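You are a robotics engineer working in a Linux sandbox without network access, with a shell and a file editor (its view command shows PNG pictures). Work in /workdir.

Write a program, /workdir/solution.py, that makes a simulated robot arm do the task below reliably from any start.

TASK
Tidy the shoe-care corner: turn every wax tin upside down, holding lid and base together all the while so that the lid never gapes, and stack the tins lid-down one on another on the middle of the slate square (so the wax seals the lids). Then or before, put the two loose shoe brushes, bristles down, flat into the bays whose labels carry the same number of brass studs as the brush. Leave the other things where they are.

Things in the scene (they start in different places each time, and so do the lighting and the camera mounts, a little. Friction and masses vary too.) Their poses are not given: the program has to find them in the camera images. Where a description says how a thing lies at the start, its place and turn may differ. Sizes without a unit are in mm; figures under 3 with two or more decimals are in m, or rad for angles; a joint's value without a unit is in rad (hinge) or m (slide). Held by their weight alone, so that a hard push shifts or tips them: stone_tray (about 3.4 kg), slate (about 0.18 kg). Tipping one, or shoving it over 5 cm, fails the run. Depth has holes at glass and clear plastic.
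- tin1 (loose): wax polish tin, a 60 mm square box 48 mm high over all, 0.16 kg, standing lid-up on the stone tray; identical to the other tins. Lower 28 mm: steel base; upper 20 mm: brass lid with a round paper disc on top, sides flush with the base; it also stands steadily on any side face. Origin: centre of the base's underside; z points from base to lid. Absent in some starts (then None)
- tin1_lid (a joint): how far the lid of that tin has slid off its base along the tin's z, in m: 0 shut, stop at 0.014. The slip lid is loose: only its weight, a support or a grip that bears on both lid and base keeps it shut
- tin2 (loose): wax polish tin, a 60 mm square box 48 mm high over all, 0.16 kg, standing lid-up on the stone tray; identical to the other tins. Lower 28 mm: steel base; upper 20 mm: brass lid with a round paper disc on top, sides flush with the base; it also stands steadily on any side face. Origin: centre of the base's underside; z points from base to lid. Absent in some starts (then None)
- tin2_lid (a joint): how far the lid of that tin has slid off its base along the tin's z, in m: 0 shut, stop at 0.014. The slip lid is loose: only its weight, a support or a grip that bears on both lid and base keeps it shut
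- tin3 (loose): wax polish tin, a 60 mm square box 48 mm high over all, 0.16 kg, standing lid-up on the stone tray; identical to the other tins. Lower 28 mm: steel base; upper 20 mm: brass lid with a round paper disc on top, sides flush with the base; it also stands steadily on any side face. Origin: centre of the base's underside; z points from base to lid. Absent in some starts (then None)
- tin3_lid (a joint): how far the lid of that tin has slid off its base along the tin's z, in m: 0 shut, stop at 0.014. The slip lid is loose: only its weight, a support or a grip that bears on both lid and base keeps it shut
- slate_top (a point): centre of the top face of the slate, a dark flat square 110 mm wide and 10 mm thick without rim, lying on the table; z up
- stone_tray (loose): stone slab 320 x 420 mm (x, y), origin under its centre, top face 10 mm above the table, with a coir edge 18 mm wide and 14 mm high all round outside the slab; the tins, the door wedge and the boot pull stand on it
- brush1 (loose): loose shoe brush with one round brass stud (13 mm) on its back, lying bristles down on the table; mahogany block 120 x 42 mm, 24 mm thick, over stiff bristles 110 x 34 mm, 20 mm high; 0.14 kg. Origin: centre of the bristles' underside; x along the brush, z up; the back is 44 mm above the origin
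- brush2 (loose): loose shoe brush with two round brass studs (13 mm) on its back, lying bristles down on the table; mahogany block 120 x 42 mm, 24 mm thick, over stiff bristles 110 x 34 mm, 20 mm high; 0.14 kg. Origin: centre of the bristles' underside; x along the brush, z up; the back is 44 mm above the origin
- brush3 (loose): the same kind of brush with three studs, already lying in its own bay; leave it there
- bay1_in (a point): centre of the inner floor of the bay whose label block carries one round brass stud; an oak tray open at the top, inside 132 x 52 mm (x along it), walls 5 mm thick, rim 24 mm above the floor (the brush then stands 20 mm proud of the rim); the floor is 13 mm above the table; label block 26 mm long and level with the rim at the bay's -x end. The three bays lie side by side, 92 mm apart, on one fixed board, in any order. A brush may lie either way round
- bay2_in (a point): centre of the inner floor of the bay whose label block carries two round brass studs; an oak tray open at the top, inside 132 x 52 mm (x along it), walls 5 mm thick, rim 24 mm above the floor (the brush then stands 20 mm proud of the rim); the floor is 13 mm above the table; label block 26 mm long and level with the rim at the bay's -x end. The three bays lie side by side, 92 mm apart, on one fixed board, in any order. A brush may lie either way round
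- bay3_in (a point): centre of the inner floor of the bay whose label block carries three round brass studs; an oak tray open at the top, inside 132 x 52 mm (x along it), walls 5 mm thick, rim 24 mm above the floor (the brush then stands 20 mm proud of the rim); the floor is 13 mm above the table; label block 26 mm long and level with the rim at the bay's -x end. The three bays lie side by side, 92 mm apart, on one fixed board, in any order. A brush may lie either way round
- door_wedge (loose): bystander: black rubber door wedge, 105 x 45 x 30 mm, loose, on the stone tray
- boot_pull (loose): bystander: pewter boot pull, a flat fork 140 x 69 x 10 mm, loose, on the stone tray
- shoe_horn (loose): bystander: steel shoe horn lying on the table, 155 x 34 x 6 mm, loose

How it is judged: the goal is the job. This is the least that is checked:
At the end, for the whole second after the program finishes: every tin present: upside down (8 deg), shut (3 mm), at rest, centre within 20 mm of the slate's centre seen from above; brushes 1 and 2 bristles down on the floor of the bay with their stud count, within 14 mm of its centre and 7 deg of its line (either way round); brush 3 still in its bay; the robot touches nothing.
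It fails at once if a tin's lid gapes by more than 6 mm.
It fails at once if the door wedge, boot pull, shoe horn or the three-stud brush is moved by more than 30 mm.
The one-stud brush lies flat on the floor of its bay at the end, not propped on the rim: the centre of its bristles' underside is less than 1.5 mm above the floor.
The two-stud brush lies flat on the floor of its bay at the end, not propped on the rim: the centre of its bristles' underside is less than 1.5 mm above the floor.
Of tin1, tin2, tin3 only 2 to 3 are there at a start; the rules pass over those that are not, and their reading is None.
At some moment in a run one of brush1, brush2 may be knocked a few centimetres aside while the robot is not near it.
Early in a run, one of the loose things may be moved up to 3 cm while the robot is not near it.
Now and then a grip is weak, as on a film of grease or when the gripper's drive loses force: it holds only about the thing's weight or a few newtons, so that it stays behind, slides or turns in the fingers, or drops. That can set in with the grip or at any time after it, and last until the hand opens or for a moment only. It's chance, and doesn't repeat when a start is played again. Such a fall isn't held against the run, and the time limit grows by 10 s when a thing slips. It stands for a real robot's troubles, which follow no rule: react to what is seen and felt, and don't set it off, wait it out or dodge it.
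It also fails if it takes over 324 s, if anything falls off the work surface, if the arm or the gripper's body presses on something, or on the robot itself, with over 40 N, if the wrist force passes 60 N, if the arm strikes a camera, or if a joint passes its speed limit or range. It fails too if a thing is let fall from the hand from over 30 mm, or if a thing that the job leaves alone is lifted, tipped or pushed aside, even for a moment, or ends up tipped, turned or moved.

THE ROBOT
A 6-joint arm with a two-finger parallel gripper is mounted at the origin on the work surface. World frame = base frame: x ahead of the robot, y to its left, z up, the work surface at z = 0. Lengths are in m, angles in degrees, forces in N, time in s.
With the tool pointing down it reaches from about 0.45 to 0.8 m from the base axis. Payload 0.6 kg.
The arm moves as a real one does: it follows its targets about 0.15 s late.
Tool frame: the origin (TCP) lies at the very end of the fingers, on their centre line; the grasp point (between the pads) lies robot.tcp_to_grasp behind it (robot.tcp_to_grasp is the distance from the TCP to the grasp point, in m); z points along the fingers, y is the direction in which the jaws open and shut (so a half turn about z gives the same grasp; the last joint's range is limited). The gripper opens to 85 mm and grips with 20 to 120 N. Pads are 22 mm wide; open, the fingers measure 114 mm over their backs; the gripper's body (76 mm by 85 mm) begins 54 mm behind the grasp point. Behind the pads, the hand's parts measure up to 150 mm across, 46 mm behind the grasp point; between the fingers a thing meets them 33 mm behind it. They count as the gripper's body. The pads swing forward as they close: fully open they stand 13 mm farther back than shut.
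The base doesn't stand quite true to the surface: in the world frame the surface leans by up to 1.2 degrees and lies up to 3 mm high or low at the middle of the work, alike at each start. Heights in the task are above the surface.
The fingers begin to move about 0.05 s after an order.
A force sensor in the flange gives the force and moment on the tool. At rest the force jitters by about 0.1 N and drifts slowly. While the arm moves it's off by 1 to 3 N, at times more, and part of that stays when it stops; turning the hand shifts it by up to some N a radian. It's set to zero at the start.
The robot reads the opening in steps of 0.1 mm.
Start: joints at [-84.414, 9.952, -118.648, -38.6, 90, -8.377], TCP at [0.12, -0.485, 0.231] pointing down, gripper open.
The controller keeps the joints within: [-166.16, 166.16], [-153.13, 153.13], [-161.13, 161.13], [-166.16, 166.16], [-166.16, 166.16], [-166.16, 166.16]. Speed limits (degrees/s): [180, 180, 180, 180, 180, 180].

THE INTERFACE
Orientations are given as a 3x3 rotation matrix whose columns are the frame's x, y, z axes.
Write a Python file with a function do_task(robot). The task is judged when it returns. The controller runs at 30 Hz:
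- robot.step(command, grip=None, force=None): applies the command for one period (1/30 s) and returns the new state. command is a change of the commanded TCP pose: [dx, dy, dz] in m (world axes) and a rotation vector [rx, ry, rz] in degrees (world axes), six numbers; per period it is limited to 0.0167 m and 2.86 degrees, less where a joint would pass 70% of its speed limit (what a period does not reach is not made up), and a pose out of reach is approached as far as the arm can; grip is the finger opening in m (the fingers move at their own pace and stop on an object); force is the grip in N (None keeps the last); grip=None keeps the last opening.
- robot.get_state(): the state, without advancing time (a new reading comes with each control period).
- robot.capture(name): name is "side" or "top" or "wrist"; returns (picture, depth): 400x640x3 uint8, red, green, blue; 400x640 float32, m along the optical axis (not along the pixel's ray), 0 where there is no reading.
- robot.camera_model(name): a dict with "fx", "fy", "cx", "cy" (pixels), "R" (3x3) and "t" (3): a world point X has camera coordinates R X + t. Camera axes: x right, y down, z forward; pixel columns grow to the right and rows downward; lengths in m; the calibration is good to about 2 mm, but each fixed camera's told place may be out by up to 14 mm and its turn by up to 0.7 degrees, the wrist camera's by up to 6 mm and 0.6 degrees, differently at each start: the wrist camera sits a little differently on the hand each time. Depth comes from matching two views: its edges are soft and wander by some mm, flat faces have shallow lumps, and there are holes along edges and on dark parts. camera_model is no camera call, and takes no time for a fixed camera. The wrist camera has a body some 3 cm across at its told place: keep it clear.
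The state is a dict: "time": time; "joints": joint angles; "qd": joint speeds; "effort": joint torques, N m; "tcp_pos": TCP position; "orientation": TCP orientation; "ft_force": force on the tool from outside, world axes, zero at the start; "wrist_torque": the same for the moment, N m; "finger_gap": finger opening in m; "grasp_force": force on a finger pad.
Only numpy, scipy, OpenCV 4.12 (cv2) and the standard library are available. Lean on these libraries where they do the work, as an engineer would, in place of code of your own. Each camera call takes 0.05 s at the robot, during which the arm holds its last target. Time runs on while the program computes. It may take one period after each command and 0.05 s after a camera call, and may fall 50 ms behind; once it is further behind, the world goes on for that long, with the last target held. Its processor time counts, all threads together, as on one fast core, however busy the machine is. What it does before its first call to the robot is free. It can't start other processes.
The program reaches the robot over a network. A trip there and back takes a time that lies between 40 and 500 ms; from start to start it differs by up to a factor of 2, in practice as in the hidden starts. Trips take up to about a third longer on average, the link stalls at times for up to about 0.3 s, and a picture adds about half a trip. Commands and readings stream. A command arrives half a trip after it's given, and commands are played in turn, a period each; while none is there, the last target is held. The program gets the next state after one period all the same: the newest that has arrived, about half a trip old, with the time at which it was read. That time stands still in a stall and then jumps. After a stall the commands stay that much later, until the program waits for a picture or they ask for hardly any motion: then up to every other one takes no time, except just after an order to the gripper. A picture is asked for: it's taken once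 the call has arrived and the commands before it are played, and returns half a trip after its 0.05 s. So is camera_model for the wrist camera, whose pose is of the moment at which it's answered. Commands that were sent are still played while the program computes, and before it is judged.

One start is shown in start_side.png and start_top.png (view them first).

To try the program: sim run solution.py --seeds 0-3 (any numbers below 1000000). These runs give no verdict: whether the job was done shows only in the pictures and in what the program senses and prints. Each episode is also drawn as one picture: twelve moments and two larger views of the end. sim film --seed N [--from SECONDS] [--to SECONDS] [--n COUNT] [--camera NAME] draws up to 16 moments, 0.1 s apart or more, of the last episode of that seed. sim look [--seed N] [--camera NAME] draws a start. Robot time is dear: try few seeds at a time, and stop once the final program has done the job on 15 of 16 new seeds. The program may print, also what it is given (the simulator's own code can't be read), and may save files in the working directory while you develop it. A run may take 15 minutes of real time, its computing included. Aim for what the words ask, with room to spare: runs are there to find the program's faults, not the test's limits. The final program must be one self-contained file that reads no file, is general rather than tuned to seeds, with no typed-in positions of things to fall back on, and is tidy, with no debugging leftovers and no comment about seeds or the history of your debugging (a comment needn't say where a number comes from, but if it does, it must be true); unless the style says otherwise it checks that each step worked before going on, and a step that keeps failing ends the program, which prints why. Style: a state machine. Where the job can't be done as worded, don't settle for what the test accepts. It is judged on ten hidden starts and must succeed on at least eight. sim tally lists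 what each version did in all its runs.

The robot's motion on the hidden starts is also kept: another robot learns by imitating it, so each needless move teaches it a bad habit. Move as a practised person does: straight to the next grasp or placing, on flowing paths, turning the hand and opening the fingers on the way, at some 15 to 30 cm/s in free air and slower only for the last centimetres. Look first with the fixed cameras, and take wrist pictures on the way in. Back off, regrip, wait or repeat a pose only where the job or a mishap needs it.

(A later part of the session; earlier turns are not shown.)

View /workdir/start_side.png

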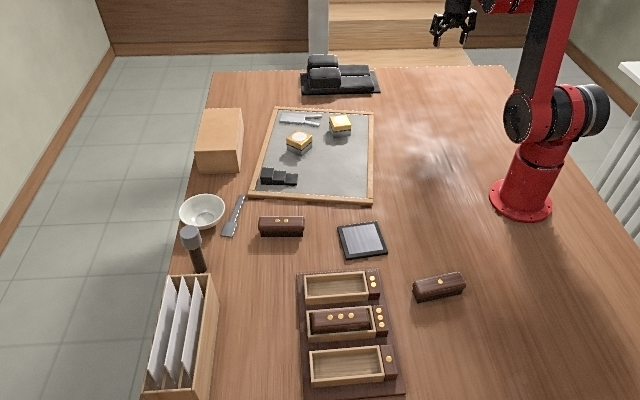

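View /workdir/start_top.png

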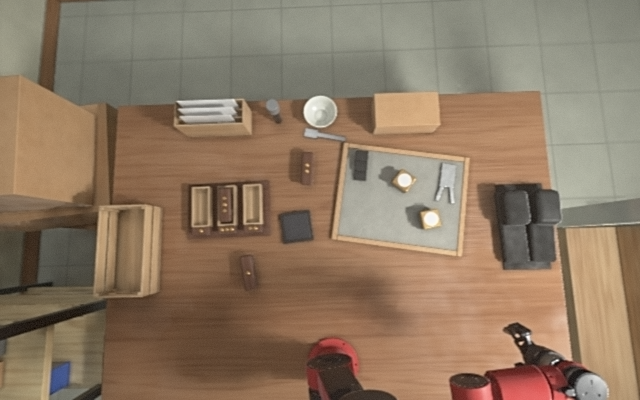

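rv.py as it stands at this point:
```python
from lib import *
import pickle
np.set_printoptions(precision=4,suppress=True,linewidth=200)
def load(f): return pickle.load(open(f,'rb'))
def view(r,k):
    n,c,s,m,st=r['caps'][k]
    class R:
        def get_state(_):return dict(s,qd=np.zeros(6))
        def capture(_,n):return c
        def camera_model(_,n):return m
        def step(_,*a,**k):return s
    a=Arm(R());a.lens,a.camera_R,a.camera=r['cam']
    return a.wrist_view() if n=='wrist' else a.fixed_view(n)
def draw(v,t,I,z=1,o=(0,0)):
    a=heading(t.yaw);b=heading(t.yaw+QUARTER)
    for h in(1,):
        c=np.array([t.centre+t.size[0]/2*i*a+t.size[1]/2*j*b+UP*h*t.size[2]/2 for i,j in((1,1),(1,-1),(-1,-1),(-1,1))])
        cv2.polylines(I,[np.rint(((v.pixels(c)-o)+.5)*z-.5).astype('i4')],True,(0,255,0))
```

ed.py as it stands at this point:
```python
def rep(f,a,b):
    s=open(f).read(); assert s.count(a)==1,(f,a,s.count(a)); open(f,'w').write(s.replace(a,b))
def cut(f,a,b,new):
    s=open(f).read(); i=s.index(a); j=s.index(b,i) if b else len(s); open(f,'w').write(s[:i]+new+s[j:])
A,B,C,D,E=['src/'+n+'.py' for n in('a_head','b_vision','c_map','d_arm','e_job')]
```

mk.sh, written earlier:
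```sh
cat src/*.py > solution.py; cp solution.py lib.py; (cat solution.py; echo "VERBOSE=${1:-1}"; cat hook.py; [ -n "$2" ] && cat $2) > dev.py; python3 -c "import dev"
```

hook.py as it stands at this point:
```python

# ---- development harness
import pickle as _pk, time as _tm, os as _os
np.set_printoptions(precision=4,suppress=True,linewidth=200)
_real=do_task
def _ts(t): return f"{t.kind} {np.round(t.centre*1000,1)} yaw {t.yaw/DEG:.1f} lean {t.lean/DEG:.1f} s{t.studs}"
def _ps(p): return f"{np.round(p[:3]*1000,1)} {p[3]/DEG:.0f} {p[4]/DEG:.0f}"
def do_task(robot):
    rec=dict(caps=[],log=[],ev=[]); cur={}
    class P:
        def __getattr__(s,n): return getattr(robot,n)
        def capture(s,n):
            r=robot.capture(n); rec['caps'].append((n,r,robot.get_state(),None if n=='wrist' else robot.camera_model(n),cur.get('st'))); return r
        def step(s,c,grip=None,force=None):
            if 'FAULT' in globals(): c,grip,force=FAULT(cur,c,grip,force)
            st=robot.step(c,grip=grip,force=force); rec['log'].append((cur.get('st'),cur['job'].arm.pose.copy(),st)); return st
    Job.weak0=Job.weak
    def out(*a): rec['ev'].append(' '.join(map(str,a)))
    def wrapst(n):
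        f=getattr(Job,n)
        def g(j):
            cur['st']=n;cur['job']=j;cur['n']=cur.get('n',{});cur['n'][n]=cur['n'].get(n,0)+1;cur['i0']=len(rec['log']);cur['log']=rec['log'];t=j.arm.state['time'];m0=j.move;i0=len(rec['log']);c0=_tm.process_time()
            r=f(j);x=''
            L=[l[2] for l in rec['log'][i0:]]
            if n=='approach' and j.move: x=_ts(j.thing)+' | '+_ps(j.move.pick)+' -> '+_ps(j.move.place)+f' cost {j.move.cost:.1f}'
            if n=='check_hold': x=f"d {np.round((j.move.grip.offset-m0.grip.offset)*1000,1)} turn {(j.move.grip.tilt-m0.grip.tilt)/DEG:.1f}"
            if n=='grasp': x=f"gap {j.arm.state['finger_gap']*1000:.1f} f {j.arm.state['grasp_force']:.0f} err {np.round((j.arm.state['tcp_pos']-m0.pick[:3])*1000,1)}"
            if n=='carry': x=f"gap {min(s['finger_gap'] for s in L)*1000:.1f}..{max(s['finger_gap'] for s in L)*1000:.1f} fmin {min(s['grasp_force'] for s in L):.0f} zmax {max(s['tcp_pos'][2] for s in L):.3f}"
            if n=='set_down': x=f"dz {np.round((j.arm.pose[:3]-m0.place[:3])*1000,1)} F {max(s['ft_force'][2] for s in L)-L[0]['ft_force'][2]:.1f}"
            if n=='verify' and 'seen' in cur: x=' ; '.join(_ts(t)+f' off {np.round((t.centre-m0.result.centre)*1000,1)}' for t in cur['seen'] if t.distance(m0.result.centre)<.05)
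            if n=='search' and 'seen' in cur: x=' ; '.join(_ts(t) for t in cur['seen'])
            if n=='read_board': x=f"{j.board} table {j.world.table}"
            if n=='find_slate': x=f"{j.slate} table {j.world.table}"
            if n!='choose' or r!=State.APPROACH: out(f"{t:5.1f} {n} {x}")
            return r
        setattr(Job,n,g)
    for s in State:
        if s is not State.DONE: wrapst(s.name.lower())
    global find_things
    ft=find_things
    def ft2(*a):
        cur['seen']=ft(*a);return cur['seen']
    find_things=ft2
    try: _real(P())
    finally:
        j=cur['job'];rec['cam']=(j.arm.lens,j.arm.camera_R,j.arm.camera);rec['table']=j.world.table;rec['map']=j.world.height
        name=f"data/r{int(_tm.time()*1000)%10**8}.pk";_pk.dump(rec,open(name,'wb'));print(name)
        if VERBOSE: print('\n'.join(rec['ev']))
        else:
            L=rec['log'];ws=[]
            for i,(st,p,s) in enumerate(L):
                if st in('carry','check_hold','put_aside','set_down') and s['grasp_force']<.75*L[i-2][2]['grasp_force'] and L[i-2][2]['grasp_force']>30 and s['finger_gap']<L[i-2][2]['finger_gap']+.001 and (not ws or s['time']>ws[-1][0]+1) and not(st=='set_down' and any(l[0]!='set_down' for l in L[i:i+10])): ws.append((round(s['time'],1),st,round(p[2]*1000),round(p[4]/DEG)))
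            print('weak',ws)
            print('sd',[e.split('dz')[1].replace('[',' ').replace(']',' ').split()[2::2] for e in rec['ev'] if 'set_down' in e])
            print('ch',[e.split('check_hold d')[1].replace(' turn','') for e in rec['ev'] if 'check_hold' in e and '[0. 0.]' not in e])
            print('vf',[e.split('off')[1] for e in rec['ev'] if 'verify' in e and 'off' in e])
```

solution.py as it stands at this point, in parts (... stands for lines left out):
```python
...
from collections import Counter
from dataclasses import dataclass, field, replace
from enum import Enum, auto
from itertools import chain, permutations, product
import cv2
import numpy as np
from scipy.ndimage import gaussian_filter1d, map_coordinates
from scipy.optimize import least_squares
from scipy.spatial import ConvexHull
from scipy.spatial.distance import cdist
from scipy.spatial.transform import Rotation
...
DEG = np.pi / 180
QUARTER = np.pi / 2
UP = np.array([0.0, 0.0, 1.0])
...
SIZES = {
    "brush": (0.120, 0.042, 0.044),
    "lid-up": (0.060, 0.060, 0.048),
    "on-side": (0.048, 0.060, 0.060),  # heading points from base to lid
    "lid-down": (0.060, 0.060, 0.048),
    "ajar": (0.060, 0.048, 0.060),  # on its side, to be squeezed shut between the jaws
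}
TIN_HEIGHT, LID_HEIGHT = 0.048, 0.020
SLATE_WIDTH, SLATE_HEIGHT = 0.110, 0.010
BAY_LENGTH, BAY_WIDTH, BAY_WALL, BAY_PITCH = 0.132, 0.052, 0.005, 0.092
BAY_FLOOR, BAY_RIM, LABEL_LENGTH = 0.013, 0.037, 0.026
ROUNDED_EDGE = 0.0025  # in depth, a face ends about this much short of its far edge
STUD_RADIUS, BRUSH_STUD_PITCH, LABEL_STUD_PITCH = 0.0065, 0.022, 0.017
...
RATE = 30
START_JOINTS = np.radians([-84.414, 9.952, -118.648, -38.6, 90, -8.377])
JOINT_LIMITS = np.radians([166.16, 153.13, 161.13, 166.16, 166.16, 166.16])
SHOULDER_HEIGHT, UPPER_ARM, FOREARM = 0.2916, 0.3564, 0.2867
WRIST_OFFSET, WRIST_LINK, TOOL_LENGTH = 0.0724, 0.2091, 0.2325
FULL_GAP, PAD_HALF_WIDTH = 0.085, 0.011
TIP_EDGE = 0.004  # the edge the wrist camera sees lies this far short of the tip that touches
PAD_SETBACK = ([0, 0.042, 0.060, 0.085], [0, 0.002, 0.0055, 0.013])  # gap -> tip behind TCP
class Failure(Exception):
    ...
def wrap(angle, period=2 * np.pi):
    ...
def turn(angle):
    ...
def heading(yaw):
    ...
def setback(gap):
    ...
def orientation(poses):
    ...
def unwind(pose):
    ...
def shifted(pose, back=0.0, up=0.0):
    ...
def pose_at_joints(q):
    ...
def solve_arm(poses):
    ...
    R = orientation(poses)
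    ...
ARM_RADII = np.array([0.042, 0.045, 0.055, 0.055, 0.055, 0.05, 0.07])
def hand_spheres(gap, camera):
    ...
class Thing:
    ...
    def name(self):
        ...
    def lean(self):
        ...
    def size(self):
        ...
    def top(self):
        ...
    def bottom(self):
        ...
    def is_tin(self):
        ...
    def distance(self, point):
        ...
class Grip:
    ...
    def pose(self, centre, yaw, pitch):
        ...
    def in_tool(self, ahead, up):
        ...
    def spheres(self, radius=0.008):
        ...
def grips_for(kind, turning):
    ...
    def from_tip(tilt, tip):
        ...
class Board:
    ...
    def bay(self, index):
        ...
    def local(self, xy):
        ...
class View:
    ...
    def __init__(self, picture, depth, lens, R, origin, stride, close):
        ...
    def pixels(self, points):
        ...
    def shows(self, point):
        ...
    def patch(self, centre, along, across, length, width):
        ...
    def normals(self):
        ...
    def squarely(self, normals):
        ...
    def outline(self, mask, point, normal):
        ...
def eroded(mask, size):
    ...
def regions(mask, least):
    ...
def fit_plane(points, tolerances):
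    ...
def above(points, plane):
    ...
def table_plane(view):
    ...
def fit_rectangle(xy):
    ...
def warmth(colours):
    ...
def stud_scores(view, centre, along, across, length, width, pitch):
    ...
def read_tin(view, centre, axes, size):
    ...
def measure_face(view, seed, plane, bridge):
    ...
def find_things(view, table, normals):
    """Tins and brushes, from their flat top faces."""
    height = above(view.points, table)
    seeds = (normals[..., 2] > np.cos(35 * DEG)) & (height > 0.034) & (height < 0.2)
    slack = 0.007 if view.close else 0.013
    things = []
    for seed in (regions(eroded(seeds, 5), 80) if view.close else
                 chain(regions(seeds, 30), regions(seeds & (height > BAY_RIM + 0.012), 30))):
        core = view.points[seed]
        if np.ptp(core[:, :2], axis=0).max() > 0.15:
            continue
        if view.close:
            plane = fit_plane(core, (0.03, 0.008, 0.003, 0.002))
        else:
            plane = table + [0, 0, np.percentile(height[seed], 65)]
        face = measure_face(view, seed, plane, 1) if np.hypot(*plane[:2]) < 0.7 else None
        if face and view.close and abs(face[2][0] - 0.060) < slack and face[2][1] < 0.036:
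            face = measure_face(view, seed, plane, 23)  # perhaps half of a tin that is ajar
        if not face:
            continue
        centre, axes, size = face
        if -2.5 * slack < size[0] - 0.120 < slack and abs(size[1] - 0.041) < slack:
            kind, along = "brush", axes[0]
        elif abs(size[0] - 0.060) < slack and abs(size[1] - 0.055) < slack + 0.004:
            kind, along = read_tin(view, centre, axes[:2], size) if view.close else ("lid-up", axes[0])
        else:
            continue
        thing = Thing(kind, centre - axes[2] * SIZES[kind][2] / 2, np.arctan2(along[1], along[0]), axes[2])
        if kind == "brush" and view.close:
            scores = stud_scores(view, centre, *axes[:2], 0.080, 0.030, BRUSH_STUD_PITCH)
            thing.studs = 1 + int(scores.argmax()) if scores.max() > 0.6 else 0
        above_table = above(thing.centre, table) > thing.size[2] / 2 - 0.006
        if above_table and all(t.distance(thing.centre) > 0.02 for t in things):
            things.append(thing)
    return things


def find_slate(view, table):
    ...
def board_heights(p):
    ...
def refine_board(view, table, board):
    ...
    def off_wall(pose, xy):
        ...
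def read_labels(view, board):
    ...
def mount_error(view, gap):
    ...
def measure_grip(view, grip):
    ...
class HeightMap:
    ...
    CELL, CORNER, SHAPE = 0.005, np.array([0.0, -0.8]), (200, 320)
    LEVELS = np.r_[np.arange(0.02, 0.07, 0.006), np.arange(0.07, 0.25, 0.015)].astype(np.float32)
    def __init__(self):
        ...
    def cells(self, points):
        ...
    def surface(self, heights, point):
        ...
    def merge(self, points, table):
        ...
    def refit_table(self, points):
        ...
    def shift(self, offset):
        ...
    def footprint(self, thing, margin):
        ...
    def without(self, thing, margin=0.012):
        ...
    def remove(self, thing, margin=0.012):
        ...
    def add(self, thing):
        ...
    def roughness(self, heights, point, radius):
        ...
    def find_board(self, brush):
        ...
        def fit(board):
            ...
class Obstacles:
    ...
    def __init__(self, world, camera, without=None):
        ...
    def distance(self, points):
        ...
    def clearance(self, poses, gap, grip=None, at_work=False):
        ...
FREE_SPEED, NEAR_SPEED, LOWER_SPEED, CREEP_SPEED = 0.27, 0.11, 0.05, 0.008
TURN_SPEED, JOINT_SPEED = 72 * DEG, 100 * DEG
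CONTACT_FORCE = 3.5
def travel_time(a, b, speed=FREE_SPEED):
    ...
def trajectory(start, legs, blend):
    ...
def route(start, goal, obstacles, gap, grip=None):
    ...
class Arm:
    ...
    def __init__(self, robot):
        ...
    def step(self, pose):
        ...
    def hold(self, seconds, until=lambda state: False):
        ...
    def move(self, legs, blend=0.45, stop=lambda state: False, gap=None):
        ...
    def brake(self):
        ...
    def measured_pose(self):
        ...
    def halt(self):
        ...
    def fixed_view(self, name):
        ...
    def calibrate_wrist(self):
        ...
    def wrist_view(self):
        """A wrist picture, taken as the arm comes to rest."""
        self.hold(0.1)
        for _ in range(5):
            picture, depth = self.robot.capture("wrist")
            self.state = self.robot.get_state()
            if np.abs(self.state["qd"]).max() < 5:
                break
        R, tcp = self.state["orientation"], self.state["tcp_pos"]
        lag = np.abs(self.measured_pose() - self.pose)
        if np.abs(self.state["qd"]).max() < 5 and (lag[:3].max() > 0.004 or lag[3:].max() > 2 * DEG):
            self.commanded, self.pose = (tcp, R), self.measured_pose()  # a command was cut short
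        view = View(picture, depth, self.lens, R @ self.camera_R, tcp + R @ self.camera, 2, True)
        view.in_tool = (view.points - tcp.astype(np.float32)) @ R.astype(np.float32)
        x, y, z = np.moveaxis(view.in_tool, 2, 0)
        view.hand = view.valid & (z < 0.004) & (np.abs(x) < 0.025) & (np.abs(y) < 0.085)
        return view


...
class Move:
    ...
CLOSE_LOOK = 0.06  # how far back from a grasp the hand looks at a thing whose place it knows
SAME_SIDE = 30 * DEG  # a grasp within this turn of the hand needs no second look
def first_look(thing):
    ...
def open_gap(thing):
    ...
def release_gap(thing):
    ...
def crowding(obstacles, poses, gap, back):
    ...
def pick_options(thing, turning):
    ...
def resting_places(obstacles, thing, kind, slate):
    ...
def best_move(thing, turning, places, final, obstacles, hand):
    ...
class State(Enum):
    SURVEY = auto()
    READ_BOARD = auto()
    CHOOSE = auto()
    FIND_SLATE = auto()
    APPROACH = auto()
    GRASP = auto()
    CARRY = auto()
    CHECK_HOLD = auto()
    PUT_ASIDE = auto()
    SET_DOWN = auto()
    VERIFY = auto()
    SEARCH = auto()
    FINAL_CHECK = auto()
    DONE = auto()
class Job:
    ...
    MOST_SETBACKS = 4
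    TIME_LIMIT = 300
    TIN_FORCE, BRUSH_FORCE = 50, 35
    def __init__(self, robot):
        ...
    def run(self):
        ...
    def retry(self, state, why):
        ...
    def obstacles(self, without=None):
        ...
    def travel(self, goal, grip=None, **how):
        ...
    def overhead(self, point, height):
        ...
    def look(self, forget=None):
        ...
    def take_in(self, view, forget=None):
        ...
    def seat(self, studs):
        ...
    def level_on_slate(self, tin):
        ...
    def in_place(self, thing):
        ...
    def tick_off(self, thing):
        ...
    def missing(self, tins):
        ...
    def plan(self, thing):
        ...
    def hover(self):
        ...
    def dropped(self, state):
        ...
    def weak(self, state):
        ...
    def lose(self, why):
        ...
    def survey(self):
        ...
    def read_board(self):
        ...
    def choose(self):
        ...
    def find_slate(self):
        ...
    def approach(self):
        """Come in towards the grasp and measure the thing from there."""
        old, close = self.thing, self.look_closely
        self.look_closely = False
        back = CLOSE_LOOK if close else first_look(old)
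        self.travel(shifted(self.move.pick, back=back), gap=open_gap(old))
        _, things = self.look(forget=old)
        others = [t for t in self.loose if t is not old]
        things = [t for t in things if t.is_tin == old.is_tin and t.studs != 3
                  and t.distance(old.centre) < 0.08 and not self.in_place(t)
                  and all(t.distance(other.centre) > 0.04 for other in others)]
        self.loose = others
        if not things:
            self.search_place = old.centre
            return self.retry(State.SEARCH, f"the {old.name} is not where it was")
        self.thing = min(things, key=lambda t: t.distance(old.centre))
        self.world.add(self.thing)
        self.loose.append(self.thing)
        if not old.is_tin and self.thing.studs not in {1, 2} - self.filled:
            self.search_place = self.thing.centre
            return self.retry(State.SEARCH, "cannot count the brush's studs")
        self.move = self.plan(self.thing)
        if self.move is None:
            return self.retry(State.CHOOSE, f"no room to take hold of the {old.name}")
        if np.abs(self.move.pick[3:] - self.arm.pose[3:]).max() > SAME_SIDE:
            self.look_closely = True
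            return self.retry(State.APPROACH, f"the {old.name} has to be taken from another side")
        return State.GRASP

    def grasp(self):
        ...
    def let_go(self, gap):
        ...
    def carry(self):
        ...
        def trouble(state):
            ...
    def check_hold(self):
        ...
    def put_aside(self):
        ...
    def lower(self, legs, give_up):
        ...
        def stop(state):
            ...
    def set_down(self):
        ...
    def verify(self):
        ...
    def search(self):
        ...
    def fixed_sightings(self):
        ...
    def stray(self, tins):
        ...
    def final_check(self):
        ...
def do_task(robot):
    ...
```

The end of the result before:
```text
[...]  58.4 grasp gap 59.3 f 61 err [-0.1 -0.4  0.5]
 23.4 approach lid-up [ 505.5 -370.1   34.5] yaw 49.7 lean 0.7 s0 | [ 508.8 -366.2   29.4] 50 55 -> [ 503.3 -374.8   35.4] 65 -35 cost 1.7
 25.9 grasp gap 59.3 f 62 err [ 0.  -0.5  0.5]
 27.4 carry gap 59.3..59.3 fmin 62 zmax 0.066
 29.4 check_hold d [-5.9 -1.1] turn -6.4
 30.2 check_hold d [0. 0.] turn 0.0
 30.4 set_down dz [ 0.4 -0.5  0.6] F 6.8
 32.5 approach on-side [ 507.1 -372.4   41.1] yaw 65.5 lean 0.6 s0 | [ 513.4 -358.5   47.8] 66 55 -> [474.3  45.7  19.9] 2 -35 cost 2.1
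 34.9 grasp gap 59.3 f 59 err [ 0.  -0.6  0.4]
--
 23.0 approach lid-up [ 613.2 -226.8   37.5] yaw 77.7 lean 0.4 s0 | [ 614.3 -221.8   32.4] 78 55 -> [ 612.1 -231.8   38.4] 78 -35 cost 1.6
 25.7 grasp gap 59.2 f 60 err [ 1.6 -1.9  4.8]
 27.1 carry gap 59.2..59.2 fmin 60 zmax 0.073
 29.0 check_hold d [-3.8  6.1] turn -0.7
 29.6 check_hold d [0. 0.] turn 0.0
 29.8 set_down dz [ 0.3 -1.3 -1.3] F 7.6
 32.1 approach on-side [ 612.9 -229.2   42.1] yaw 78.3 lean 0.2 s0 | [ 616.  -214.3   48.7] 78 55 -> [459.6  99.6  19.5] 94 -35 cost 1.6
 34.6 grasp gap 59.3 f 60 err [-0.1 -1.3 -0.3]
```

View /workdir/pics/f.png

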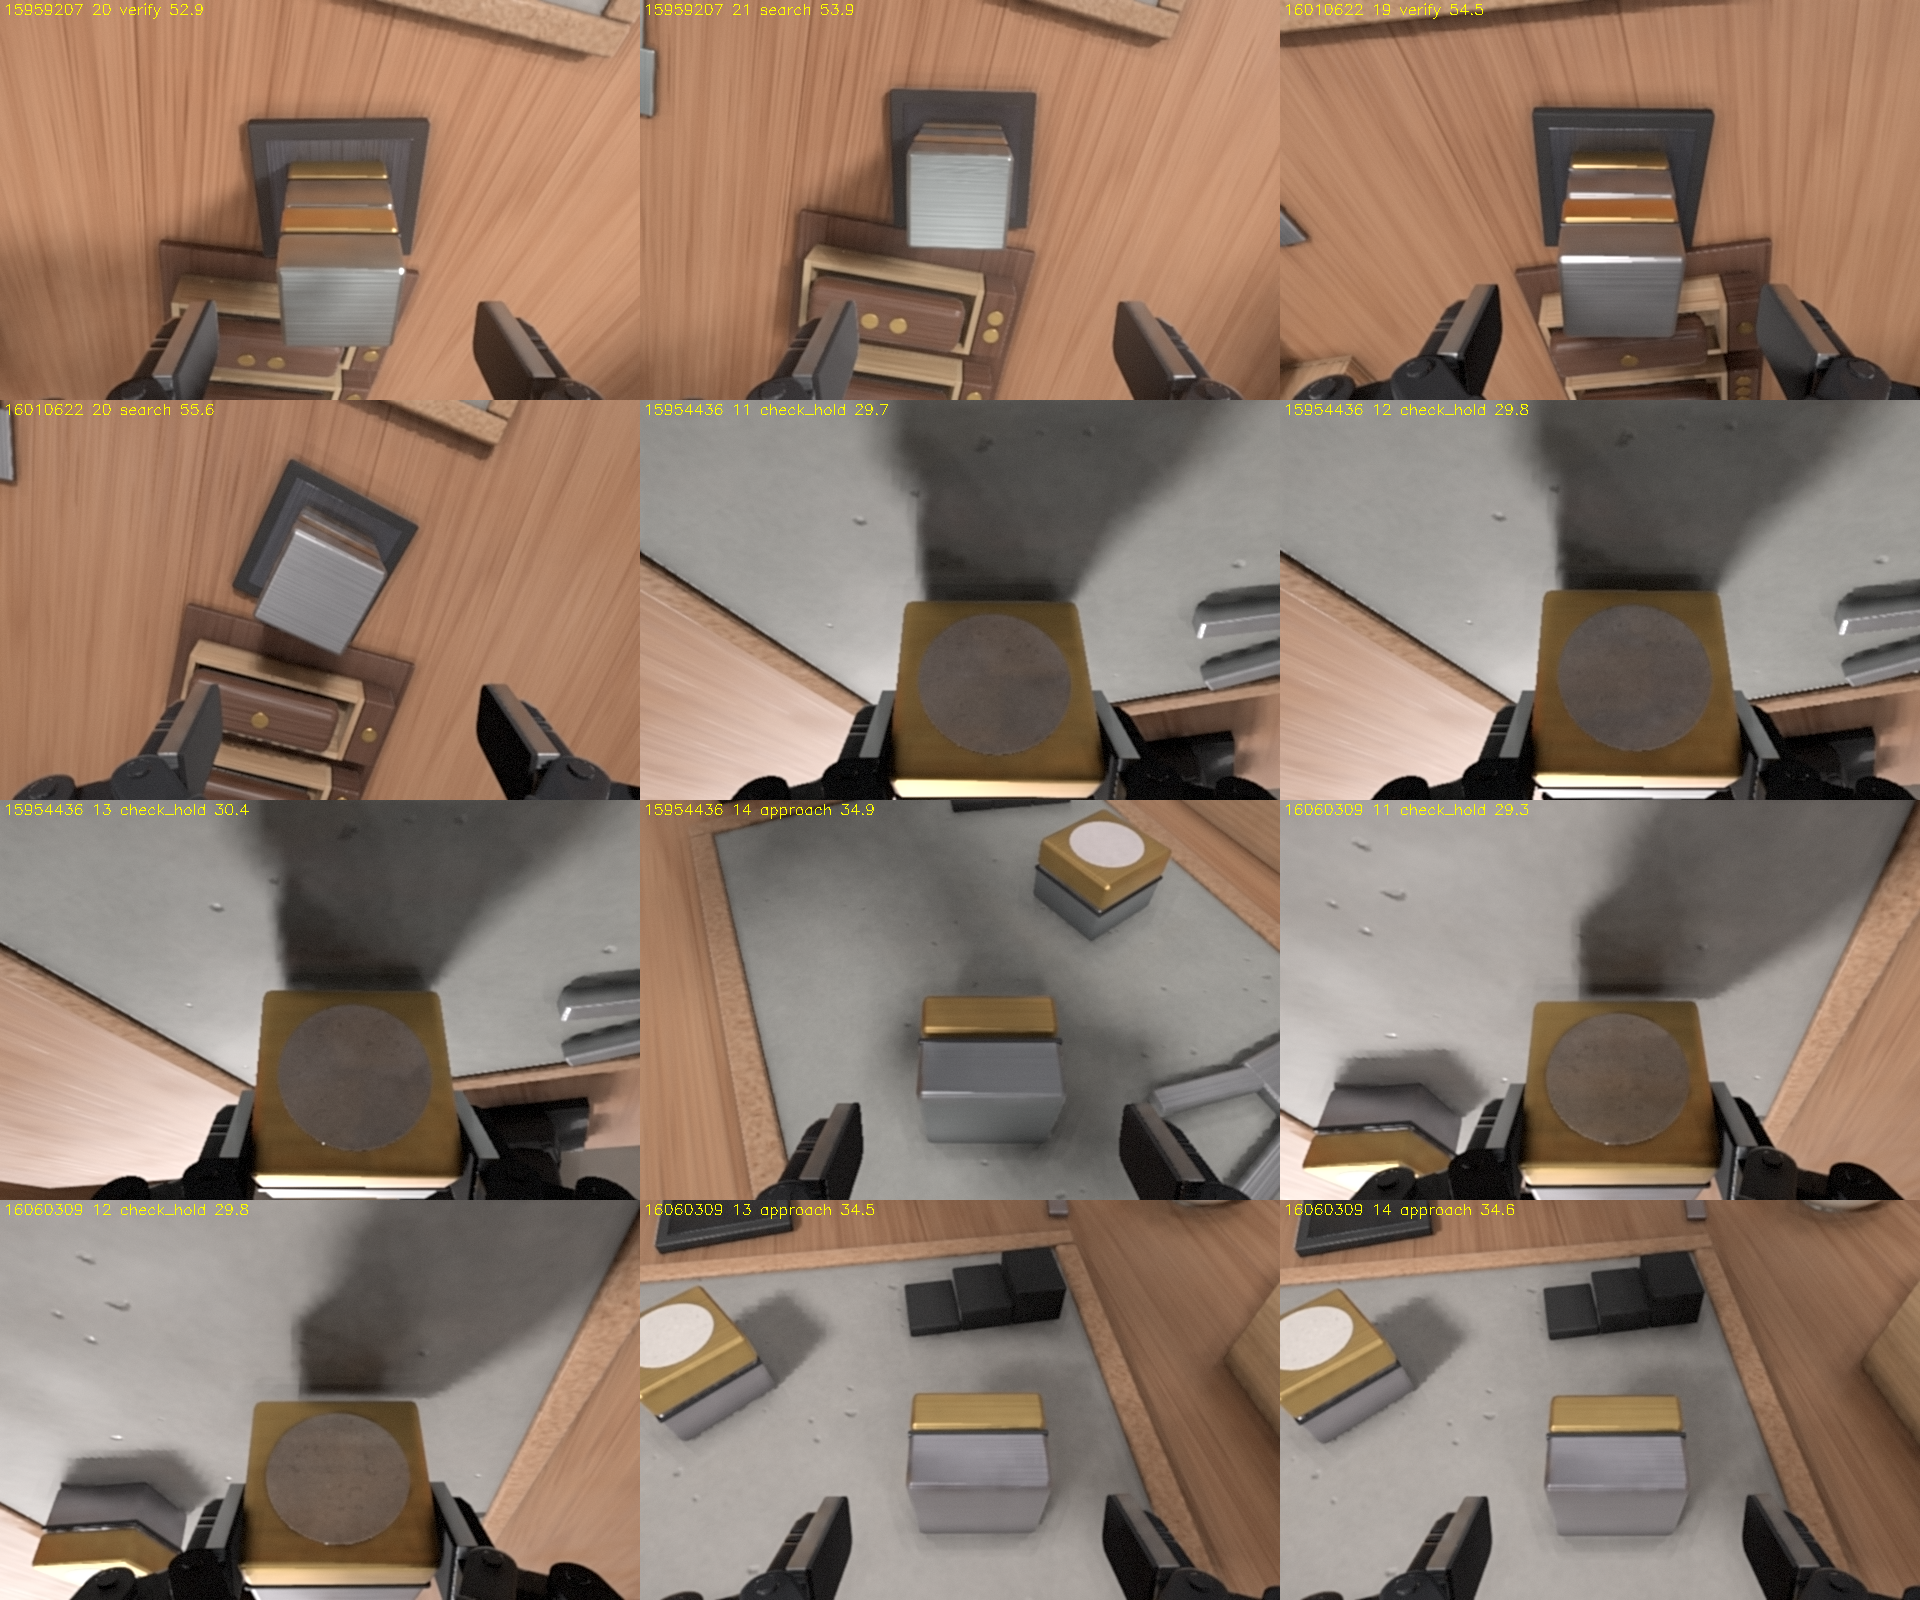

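```bash
cd /workdir; python3 - <<'E'
from rv import *
r=load('data/r16060309.pk')
for n,c,s,m,st in r['caps'][8:15]: print(st,round(s['time'],2),s['tcp_pos'],np.abs(s['qd']).max().round(1))
for st,p,s in r['log']:
    if 25.0<s['time']<26.1 or 26.8<s['time']<27.0: print(st,round(s['time'],2),p[:3],((s['tcp_pos']-p[:3])*1e3).round(1),np.abs(s['qd']).max().round(1))
print(max(np.abs(s['qd']).max() for _,_,s in r['log']))
import glob
for f in sorted(glob.glob('data/r159*.pk')+glob.glob('data/r160*.pk')):
    print([round(float(np.abs(np.array(e.split('err')[1].strip(' []').split(),float)).max()),1) for e in load(f)['ev'] if 'err' in e])
E
```

```text
verify 21.27 [0.5546 0.3527 0.1297] 2.1
find_slate 22.97 [0.4532 0.0942 0.1507] 0.9
approach 25.68 [ 0.6076 -0.289   0.0775] 4.0
check_hold 29.26 [ 0.6139 -0.2323  0.0613] 3.7
check_hold 29.81 [ 0.6133 -0.2267  0.0604] 0.9
approach 34.45 [ 0.6049 -0.2597  0.0833] 5.4
approach 34.57 [ 0.6054 -0.2599  0.084 ] 1.6
approach 25.02 [ 0.5976 -0.2624  0.0866] [-9.1 20.7 -0.2] 99.2
approach 25.06 [ 0.5992 -0.2665  0.0859] [-8.9 20.1 -0.4] 98.8
approach 25.09 [ 0.6009 -0.2705  0.0852] [-8.6 19.6 -0.6] 98.1
approach 25.12 [ 0.6024 -0.2743  0.0845] [-8.2 18.9 -0.7] 97.1
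approach 25.16 [ 0.6038 -0.2777  0.0839] [-7.8 18.  -0.9] 95.6
approach 25.19 [ 0.6051 -0.2809  0.0833] [-7.4 16.9 -1.2] 93.8
approach 25.23 [ 0.6062 -0.2836  0.0828] [-6.8 15.6 -1.5] 93.6
approach 25.26 [ 0.6071 -0.2858  0.0825] [-6.2 14.  -1.9] 92.0
approach 25.29 [ 0.6078 -0.2875  0.0821] [-5.4 12.2 -2.4] 88.2
approach 25.32 [ 0.6083 -0.2887  0.0819] [-4.7 10.2 -2.9] 82.1
approach 25.36 [ 0.6086 -0.2895  0.0818] [-4.   8.3 -3.4] 73.9
approach 25.39 [ 0.6088 -0.29    0.0817] [-3.4  6.5 -4. ] 63.5
approach 25.43 [ 0.6089 -0.2902  0.0817] [-2.8  4.9 -4.5] 52.4
approach 25.46 [ 0.6089 -0.2903  0.0816] [-2.4  3.7 -4.9] 41.0
approach 25.49 [ 0.6089 -0.2903  0.0816] [-2.1  2.8 -5.2] 30.6
approach 25.52 [ 0.6089 -0.2903  0.0816] [-1.9  2.1 -5.4] 21.7
approach 25.56 [ 0.6089 -0.2903  0.0816] [-1.8  1.8 -5.5] 14.8
grasp 25.77 [ 0.6076 -0.289   0.0775] [ 0.8 -0.8  1.8] 1.7
grasp 25.81 [ 0.6076 -0.2889  0.0775] [ 0.8 -1.   2. ] 1.4
grasp 25.84 [ 0.6076 -0.2884  0.0772] [ 0.7 -1.4  2.3] 0.7
grasp 25.88 [ 0.6075 -0.2873  0.0764] [ 0.7 -2.4  3.1] 2.6
grasp 25.91 [ 0.6074 -0.2851  0.0751] [ 0.7 -4.5  4.7] 6.6
grasp 25.94 [ 0.6073 -0.2819  0.0731] [ 1.2 -7.7  7. ] 13.9
grasp 25.98 [ 0.6072 -0.2777  0.0705] [  1.8 -11.8   9.7] 23.6
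grasp 26.01 [ 0.607  -0.2729  0.0675] [  2.2 -16.1  12.4] 36.7
grasp 26.04 [ 0.6069 -0.2679  0.0644] [  2.4 -19.8  14.6] 50.8
grasp 26.07 [ 0.6069 -0.2631  0.0614] [  2.4 -22.3  16. ] 62.8
grasp 26.81 [ 0.6143 -0.2218  0.0324] [ 0.8 -3.4  5.9] 5.5
grasp 26.84 [ 0.6143 -0.2218  0.0324] [ 0.9 -2.6  5.2] 4.1
grasp 26.88 [ 0.6143 -0.2218  0.0324] [ 1.  -2.2  4.9] 3.0
grasp 26.91 [ 0.6143 -0.2218  0.0324] [ 1.1 -2.   4.7] 2.3
grasp 26.94 [ 0.6143 -0.2218  0.0324] [ 1.3 -1.9  4.7] 1.7
grasp 26.98 [ 0.6143 -0.2218  0.0324] [ 1.4 -1.9  4.7] 1.0
101.7000424894867
[1.1, 0.9, 0.6, 0.7, 0.8, 0.6]
[0.9, 0.8, 0.5, 0.6, 0.5, 0.7]
[1.1, 1.3, 0.8, 0.6, 0.7, 0.8, 0.6, 0.7]
[1.0, 0.8, 1.0, 0.6, 0.5, 0.6, 0.5, 0.7, 0.6]
[0.7, 1.0, 0.6, 0.5, 0.7, 0.6, 0.7, 0.7]
[1.1, 1.2, 0.7, 0.5, 0.6, 0.7]
[1.1, 1.3, 0.8, 0.8, 0.7, 0.7, 0.5, 0.5]
[0.8, 1.1, 0.8, 0.5, 0.6, 0.6, 0.6, 0.6]
[0.7, 0.7, 0.7, 0.7, 0.6, 0.5, 0.5]
[1.0, 1.2, 0.7, 0.5, 0.6, 0.6]
[0.7, 0.7, 4.8, 1.3, 0.9, 1.1, 0.6, 1.2]
[1.1, 1.1, 1.3, 1.2, 0.5, 0.6, 0.6, 0.7, 0.7, 0.7]
```

```bash
cd /workdir; cat > p10.py <<'E'
from ed import *
cut(D,'        lag = np.abs(self.measured_pose()','        view = View(picture, depth, self.lens, R @','''        if np.linalg.norm(tcp - self.pose[:3]) > 0.009 or np.abs(R - orientation(self.pose)).max() > 0.06:
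            self.hold(0.6)  # a command was cut short: count on from where the hand settles
            self.commanded = self.state["tcp_pos"], self.state["orientation"]
            self.pose = self.measured_pose()
''')
rep(B,'''(height > 0.034) & (height < 0.2)
''','''(height > 0.034) & (height < 0.2)
    seeds &= view.squarely(normals)
''')
rep(E,'''            self.search_place = self.thing.centre
            return self.retry(State.SEARCH, "cannot count the brush's studs")
''','''            self.search_place = self.thing.centre
            return self.retry(State.SEARCH, "the brush shows no studs to count (it may lie on its side)")
''')
rep(B,'thing.size[2] / 2 - 0.006\n','thing.size[2] / 2 - 0.008\n')
rep('hook.py','    try: _real(P())','''    global route
    rt=route;routes=[]
    def rt2(a,b,o,g,gr=None):
        routes.append((len(rec['log']),cur['st'],o,g,gr));return rt(a,b,o,g,gr)
    route=rt2
    try: _real(P())''')
rep('hook.py','        if VERBOSE:','''        cl=[]
        for i,st,o,g,gr in routes:
            Q=[]
            for s_,p,s in rec['log'][i:]:
                if s_!=st: break
                R=s['orientation'];Q.append([*s['tcp_pos'],np.arctan2(R[0,1],-R[1,1]),np.arctan2(R[2,0],-R[2,2])])
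            if len(Q)>24: c=o.clearance(Q[22:],g,gr);cl.append(f"{st[0]}{c.min()*1000:.0f}")
        print('clear',' '.join(cl))
        if VERBOSE:''')
E
python3 p10.py; cat > fault.py <<'E'
_st={}
_mg=measure_grip
def measure_grip(v,g):
    _st['m']=_st.get('m',0)+1
    if _st['m'] in _st['plan'][1]: return None
    return _mg(v,g)
def FAULT(cur,c,grip,force):
    if 'plan' not in _st:
        for k,pl in enumerate(PLANS):
            try: _os.close(_os.open(f'data/lock{k}',_os.O_CREAT|_os.O_EXCL));_st['plan']=pl;print(pl);break
            except FileExistsError: pass
    for n,k,d in _st['plan'][0]:
        if cur.get('st')=='carry' and cur['n']['carry']==n and len(cur['log'])-cur['i0']==k: _st['left']=d;print('inject',n,k,np.round(cur['job'].arm.pose,3))
    if _st.get('left',0)>0:
        _st['left']-=1; return c,cur['job'].thing.size[1]+0.003,force
    return c,grip,force
PLANS=[([(3,30,5)],[]),([(4,50,5)],[]),([(6,62,5)],[]),([],[1,4,6])]
E
rm -f data/lock*; sh mk.sh 1 fault.py; sim run dev.py --seeds 30-33 | grep -vE "grasp gap|check_hold d \[0. 0|carry gap [45]|read_board|survey|find_slate" | cut -c1-190
```

```text
seed 30: ran (63.44 s, 0.68 s of it while the program computed)
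  peaks (forces smoothed over 0.04 s; joint_speed as a share of its limit): {'wrist_N': 57.55, 'joint_speed': 0.57}
  printed:
    ([(4, 50, 5)], [])
    inject 4 50 [ 0.561  0.006  0.058 -0.049 -0.261]
    36.4 s: the tin has shifted in the fingers
    49.4 s: the tin has shifted in the fingers
    50.2 s: the tin has shifted in the fingers
    50.4 s: the tin has shifted in the fingers
    62.0 s: the tin has shifted in the fingers
    Stopped: the tin has shifted in the fingers, again and again.
    data/r16195312.pk
    clear r148 a110 c-10 a87 c0 f96 a36 c-46 a24 c17 p-34 s60 a61 c18 p2 s79 a59 c19
      4.7 approach brush [374.6 258.5  21.7] yaw 178.8 lean 0.8 s1 | [374.6 258.5  25.7] -1 0 -> [551.4 403.2  41.9] -1 0 cost 1.3
      9.5 set_down dz [ 0.7  0.4 -0.6] F 6.9
     11.4 verify brush [550.7 403.7  35.7] yaw 179.1 lean 0.7 s1 off [-0.8  0.5 -2.2]
     12.5 approach brush [652.2  22.7  24.2] yaw 5.1 lean 0.7 s2 | [652.2  22.7  28.2] 5 0 -> [550.2 311.2  41.7] -1 0 cost 1.6
     18.5 set_down dz [ 0.5  0.2 -0.4] F 7.3
     20.3 verify brush [549.3 311.7  36.1] yaw 178.5 lean 0.8 s2 off [-0.9  0.5 -1.6]
     21.4 choose 
     22.9 approach lid-up [ 576.4 -275.9   34.9] yaw 33.6 lean 1.1 s0 | [ 580.7 -273.1   29.8] 34 55 -> [ 572.1 -278.8   35.8] 34 -35 cost 2.5
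     28.8 set_down dz [ 0.6 -0.4  2.2] F 7.2
     29.9 approach on-side [ 575.6 -275.6   40.4] yaw 33.7 lean 0.6 s0 | [ 588.3 -267.2   47. ] 34 55 -> [553.2  84.6  20.5] -13 -35 cost 1.9
     35.6 check_hold d [-49.8  21.1] turn -27.3
     36.4 put_aside 
     41.9 search lid-down [ 549.6 -269.    34.1] yaw 70.9 lean 0.8 s0
     44.2 approach lid-down [ 552.1 -272.8   35.6] yaw 71.9 lean 0.4 s0 | [ 552.1 -272.8   15.1] 72 0 -> [546.7  86.2  15.2] 77 0 cost 1.7
     48.6 check_hold d [12.9  3.2] turn 23.3
     49.4 check_hold d [-3.8 -1.1] turn -7.3
     50.2 check_hold d [-2.9 -0.2] turn -4.3
     50.4 put_aside 
     55.2 search lid-down [ 550.7 -269.1   35.6] yaw 86.6 lean 0.4 s0
     56.7 approach lid-down [ 553.6 -270.8   35.3] yaw 87.3 lean 0.2 s0 | [ 553.6 -270.8   14.8] 87 0 -> [546.7  86.2  15.2] 77 0 cost 1.7
seed 31: ran (93.38 s, 1.15 s of it while the program computed)
  peaks (forces smoothed over 0.04 s; joint_speed as a share of its limit): {'wrist_N': 14.69, 'joint_speed': 0.57}
  printed:
    ([], [1, 4, 6])
    9.9 s: cannot see how the brush is held
    40.0 s: cannot see how the tin is held
    58.8 s: cannot see how the tin is held
    67.4 s: the grip on the tin gave way at the lift
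    Done: the brushes lie in their bays and the tins are stacked lid-down on the slate.
    data/r16211815.pk
    clear r147 a110 c19 p-3 s76 c-8 a85 c-6 f96 a48 c16 p1 s86 a62 c-32 a44 c14 p-1 s73 a58 a23 c-32 a31 c-44 a23 c-32
      4.9 approach brush [349.5 390.4  21.6] yaw 3.5 lean 0.9 s2 | [349.5 390.4  25.6] 4 0 -> [550.8 450.2  40.9] 1 0 cost 1.2
      9.9 put_aside 
     14.7 search brush [350.5 387.8  23.6] yaw 3.2 lean 0.8 s2
     16.2 approach brush [351.7 390.6  22. ] yaw 3.1 lean 1.1 s2 | [351.7 390.6  26. ] 3 0 -> [550.8 450.2  40.9] 1 0 cost 1.2
     20.6 set_down dz [0.7 0.6 0.9] F 6.5
     22.3 verify brush [549.4 448.4  35.5] yaw 1.0 lean 1.5 s2 off [-1.4 -1.8 -1.4]
     23.4 approach brush [646.2  68.2  24.2] yaw 166.7 lean 0.7 s1 | [646.2  68.2  28.2] -13 0 -> [553.  358.2  42.2] 1 0 cost 1.6
     29.3 set_down dz [ 0.7  0.4 -0.6] F 7.9
     31.1 verify brush [552.1 356.5  35.7] yaw 0.9 lean 1.1 s1 off [-0.9 -1.7 -2.4]
     32.2 choose 
     33.9 approach lid-up [ 505.5 -138.6   34. ] yaw 46.6 lean 0.3 s0 | [ 509.  -134.8   28.9] 47 55 -> [ 501.9 -142.3   34.9] 47 -35 cost 1.6
     40.0 put_aside 
     43.6 search on-side [ 506.6 -139.    40.7] yaw 45.1 lean 0.8 s0
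     45.1 approach on-side [ 505.7 -139.1   39.8] yaw 46.4 lean 0.3 s0 | [ 516.2 -128.1   46.4] 46 55 -> [407.5 111.3  18.9] 79 -35 cost 1.8
     50.2 set_down dz [0.2 0.1 1.3] F 16.1
     51.4 verify lid-down [407.1 106.4  34. ] yaw 80.1 lean 1.0 s0 off [ 0.8  1.6 -0.1]
     52.5 approach lid-up [ 633.9 -239.4   36.5] yaw 33.9 lean 0.8 s0 | [ 636.5 -237.6   29.3] 34 45 -> [ 629.2 -244.8   39.2] 49 -45 cost 2.7
     58.8 put_aside 
     62.5 search on-side [ 634.2 -240.8   40.9] yaw 48.1 lean 0.9 s0 ; lid-up [ 520.6 -359.7   34.6] yaw 59.9 lean 0.6 s0
     64.1 approach on-side [ 633.7 -241.6   41.4] yaw 49.6 lean 0.3 s0 | [ 643.6 -230.1   48.1] 50 55 -> [407.4 111.4  66.9] 80 -35 cost 2.0
     67.4 approach on-side [ 633.4 -241.2   40. ] yaw 48.8 lean 0.2 s0 | [ 643.4 -229.7   46.7] 49 55 -> [407.4 111.4  66.9] 80 -35 cost 1.9
     72.1 set_down dz [0.8 0.  2.2] F 7.8
     73.2 verify lid-down [407.6 106.9  82.2] yaw 80.1 lean 1.3 s0 off [1.3 2.1 0. ]
     74.3 approach lid-up [ 519.4 -362.7   35.7] yaw 61.4 lean 0.8 s0 | [ 521.8 -358.1   30.6] 61 55 -> [ 516.9 -367.2   36.6] 61 -35 cost 1.6
     80.9 set_down dz [ 0.6 -0.7  1.4] F 7.2
     82.1 approach on-side [ 519.8 -364.8   40.7] yaw 60.0 lean 0.3 s0 | [ 527.4 -351.6   47.3] 60 55 -> [407.4 111.4 114.9] 80 -35 cost 2.1
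     88.2 check_hold d [-1.1  5.8] turn 1.1
     88.4 set_down dz [ 0.7  0.1 -0.9] F 8.6
     90.7 verify lid-down [408.1 108.  130.1] yaw 79.3 lean 0.9 s0 off [ 1.8  3.2 -0. ]
     91.8 choose 
     91.8 final_check 
seed 32: ran (77.65 s, 1.05 s of it while the program computed)
  peaks (forces smoothed over 0.04 s; joint_speed as a share of its limit): {'wrist_N': 9.34, 'joint_speed': 0.56}
  printed:
    ([(3, 30, 5)], [])
    inject 3 30 [ 0.573 -0.332  0.064  1.105  0.339]
    27.4 s: the tin slipped out of the hand
    Done: the brushes lie in their bays and the tins are stacked lid-down on the slate.
    data/r16205838.pk
    clear r150 a106 c-5 a90 c-5 f98 a32 c18 s96 a57 c-47 a20 c-27 a25 c-44 a23 c-29 a34 c-43 a22 c-34
      4.4 approach brush [654.5  31.5  24.6] yaw 175.7 lean 0.4 s2 | [654.5  31.5  28.6] -4 0 -> [567.8 230.7  41.6] 1 0 cost 1.3
      9.4 set_down dz [0.7 0.2 0.2] F 7.4
     11.2 verify brush [567.7 230.7  36.1] yaw 0.6 lean 0.2 s2 off [-0.1 -0.1 -1.5]
     12.2 approach brush [425.2 418.8  22.6] yaw 21.0 lean 0.4 s1 | [425.2 418.8  26.6] 21 0 -> [568.9 138.7  41.5] 1 0 cost 1.7
     17.6 set_down dz [ 0.5  0.1 -0.2] F 8.2
     19.4 verify brush [568.2 138.9  36.2] yaw 0.8 lean 0.5 s1 off [-0.7  0.2 -1.3]
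     20.4 choose 
     21.8 approach lid-up [ 572.1 -333.3   35.5] yaw 63.3 lean 0.6 s0 | [ 574.4 -328.7   30.4] 63 55 -> [ 569.8 -337.9   36.4] 63 -35 cost 1.6
     25.8 carry gap 8.4..63.0 fmin 0 zmax 0.068
     27.4 search lid-up [ 458.5 -201.9   35.6] yaw 88.5 lean 0.4 s0 ; lid-up [ 560.2 -360.1   35.9] yaw 63.7 lean 0.3 s0 ; on-side [ 439.3 -401.    29.7] yaw -0.6 lean 0.2 s0
     29.2 approach lid-up [ 432.4 -400.8   33.2] yaw 179.6 lean 0.7 s0 | [ 435.6 -400.8   26. ] -0 45 -> [ 428.8 -406.9   35.9] 60 -45 cost 4.0
     34.6 check_hold d [-3.3  0.7] turn -0.3
     34.9 set_down dz [ 0.3 -0.6  0.3] F 8.0
     36.2 approach on-side [ 432.5 -401.6   40. ] yaw 59.9 lean 0.2 s0 | [ 440.2 -388.4   46.7] 60 55 -> [427.8  13.1  19.2] 86 -35 cost 1.8
     42.1 check_hold d [-2.8  1.3] turn -0.1
     42.4 set_down dz [ 0.2  0.  -1.1] F 10.3
     43.7 verify lid-down [426.3   8.9  34.1] yaw 86.5 lean 0.4 s0 off [-1.1  2.4 -0.3]
     44.9 approach lid-up [ 560.8 -361.3   36.2] yaw 63.9 lean 0.9 s0 | [ 563.1 -356.7   31.1] 64 55 -> [ 558.6 -365.9   37.1] 64 -35 cost 1.6
     50.9 check_hold d [-2.3  2.2] turn -0.4
     51.1 set_down dz [ 0.5 -0.5 -1.2] F 6.4
     52.6 approach on-side [ 560.8 -361.5   40.9] yaw 64.6 lean 0.2 s0 | [ 567.4 -347.8   47.5] 65 55 -> [427.7  13.1  67.2] 86 -35 cost 1.8
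     58.6 set_down dz [ 0.6 -0.2  1.4] F 8.4
     59.8 verify lid-down [426.6   7.7  82. ] yaw 86.6 lean 0.3 s0 off [-0.7  1.2 -0.5]
     60.9 approach lid-up [ 456.9 -202.4   35.3] yaw 89.2 lean 0.6 s0 | [ 457.  -197.2   30.2] 89 55 -> [ 455.5 -207.3   36.2] 74 -35 cost 2.5
     66.7 set_down dz [ 0.6 -0.5  1.2] F 8.6
     67.9 approach on-side [ 456.6 -204.2   40.1] yaw 74.3 lean 0.1 s0 | [ 460.7 -189.6   46.8] 74 55 -> [427.7  13.1 115.2] 87 -35 cost 1.5
     73.6 set_down dz [ 1.  -0.2  0.8] F 9.8
     74.9 verify lid-down [427.4   8.1 130. ] yaw 87.0 lean 0.2 s0 off [ 0.   1.6 -0.4]
     76.0 choose 
     76.0 final_check 
seed 33: ran (84.27 s, 1.15 s of it while the program computed)
  peaks (forces smoothed over 0.04 s; joint_speed as a share of its limit): {'wrist_N': 9.89, 'joint_speed': 0.57}
  printed:
    ([(6, 62, 5)], [])
    inject 6 62 [ 0.511  0.107  0.084  1.564 -0.608]
    52.7 s: the tin has shifted in the fingers
    52.9 s: cannot see how the tin is held
    Done: the brushes lie in their bays and the tins are stacked lid-down on the slate.
    data/r16213329.pk
    clear r149 a110 c-7 a90 c-7 f90 a43 c-43 a23 c-33 a29 c-41 a23 c18 p-1 s80 a62 c-27 a44 c-45 a23 c-33
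      4.8 approach brush [336.3 281.5  20. ] yaw 172.6 lean 0.7 s2 | [336.3 281.5  24. ] -7 0 -> [532.9 254.7  39.5] 2 0 cost 1.2
      9.8 set_down dz [0.1 0.1 0.1] F 4.5
     11.4 verify brush [533.  254.5  34.9] yaw 2.4 lean 0.4 s2 off [ 0.2 -0.3 -0.6]
     12.6 approach brush [665.5 109.1  23.5] yaw 5.2 lean 0.5 s1 | [665.5 109.1  27.5] 5 0 -> [525.1 438.6  39.3] 2 0 cost 1.8
     18.0 set_down dz [0.2 0.2 1. ] F 5.2
     19.6 verify brush [522.8 437.9  34.5] yaw 2.4 lean 0.4 s1 off [-2.3 -0.7 -0.8]
     20.7 choose 
     22.6 approach lid-up [ 480.8 -105.4   33.4] yaw 49.4 lean 1.0 s0 | [ 484.1 -101.5   28.3] 49 55 -> [ 477.4 -109.3   34.3] 49 -35 cost 1.6
     28.8 set_down dz [ 0.2 -0.   2.6] F 6.0
     29.8 approach on-side [ 480.4 -104.3   39.1] yaw 50.1 lean 0.4 s0 | [490.1 -92.7  45.7] 50 55 -> [517.8 101.6  18.3] 1 -35 cost 1.9
     36.0 set_down dz [0.1 0.2 1.6] F 11.3
     37.1 verify lid-down [512.1 101.9  34. ] yaw -0.4 lean 0.1 s0 off [1.  0.4 0.5]
     38.4 approach lid-up [ 637.3 -241.9   36.2] yaw 82.2 lean 0.7 s0 | [ 638.  -236.8   31. ] 82 55 -> [ 636.6 -247.    37. ] 82 -35 cost 1.6
     44.9 set_down dz [ 0.8 -0.5  1. ] F 7.0
     46.2 approach on-side [ 637.7 -242.8   41.9] yaw 82.3 lean 0.2 s0 | [ 639.7 -227.7   48.5] 82 55 -> [511.2 108.1  66.3] 90 -35 cost 1.6
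     52.0 check_hold d [-21.9  -8.5] turn 0.8
     52.9 put_aside 
     58.2 search lid-down [ 640.2 -239.8   32.9] yaw 35.8 lean 0.6 s0
     59.7 approach lid-down [ 641.2 -241.2   35. ] yaw 37.4 lean 0.4 s0 | [ 641.2 -241.2   14.5] 37 0 -> [511.2 101.5  61. ] -0 0 cost 1.9
     64.6 set_down dz [0.7 0.1 1.4] F 8.5
     65.8 verify lid-down [511.4 101.2  82. ] yaw 179.0 lean 0.6 s0 off [ 0.2 -0.3  0.5]
     66.9 approach lid-up [ 469.9 -331.7   32.7] yaw 21.3 lean 1.4 s0 | [ 474.6 -329.9   27.5] 21 55 -> [ 465.1 -333.6   33.5] 21 -35 cost 1.6
     73.1 set_down dz [ 0.6 -0.5  3.1] F 9.1
     74.1 approach on-side [ 470.8 -330.5   38.7] yaw 21.1 lean 0.8 s0 | [ 485.  -325.1   45.4] 21 55 -> [517.8 101.4 114.3] -1 -35 cost 1.9
     80.3 set_down dz [0.6 0.1 2.2] F 10.0
     81.5 verify lid-down [513.5 101.6 129.9] yaw 178.2 lean 0.6 s0 off [2.4 0.1 0.3]
     82.6 choose 
     82.6 final_check 
seed 30 drawn, picture: /workdir/pics/film_47_30.png
seed 31 drawn, picture: /workdir/pics/film_47_31.png
seed 32 drawn, picture: /workdir/pics/film_47_32.png
seed 33 drawn, picture: /workdir/pics/film_47_33.png
4 run
```

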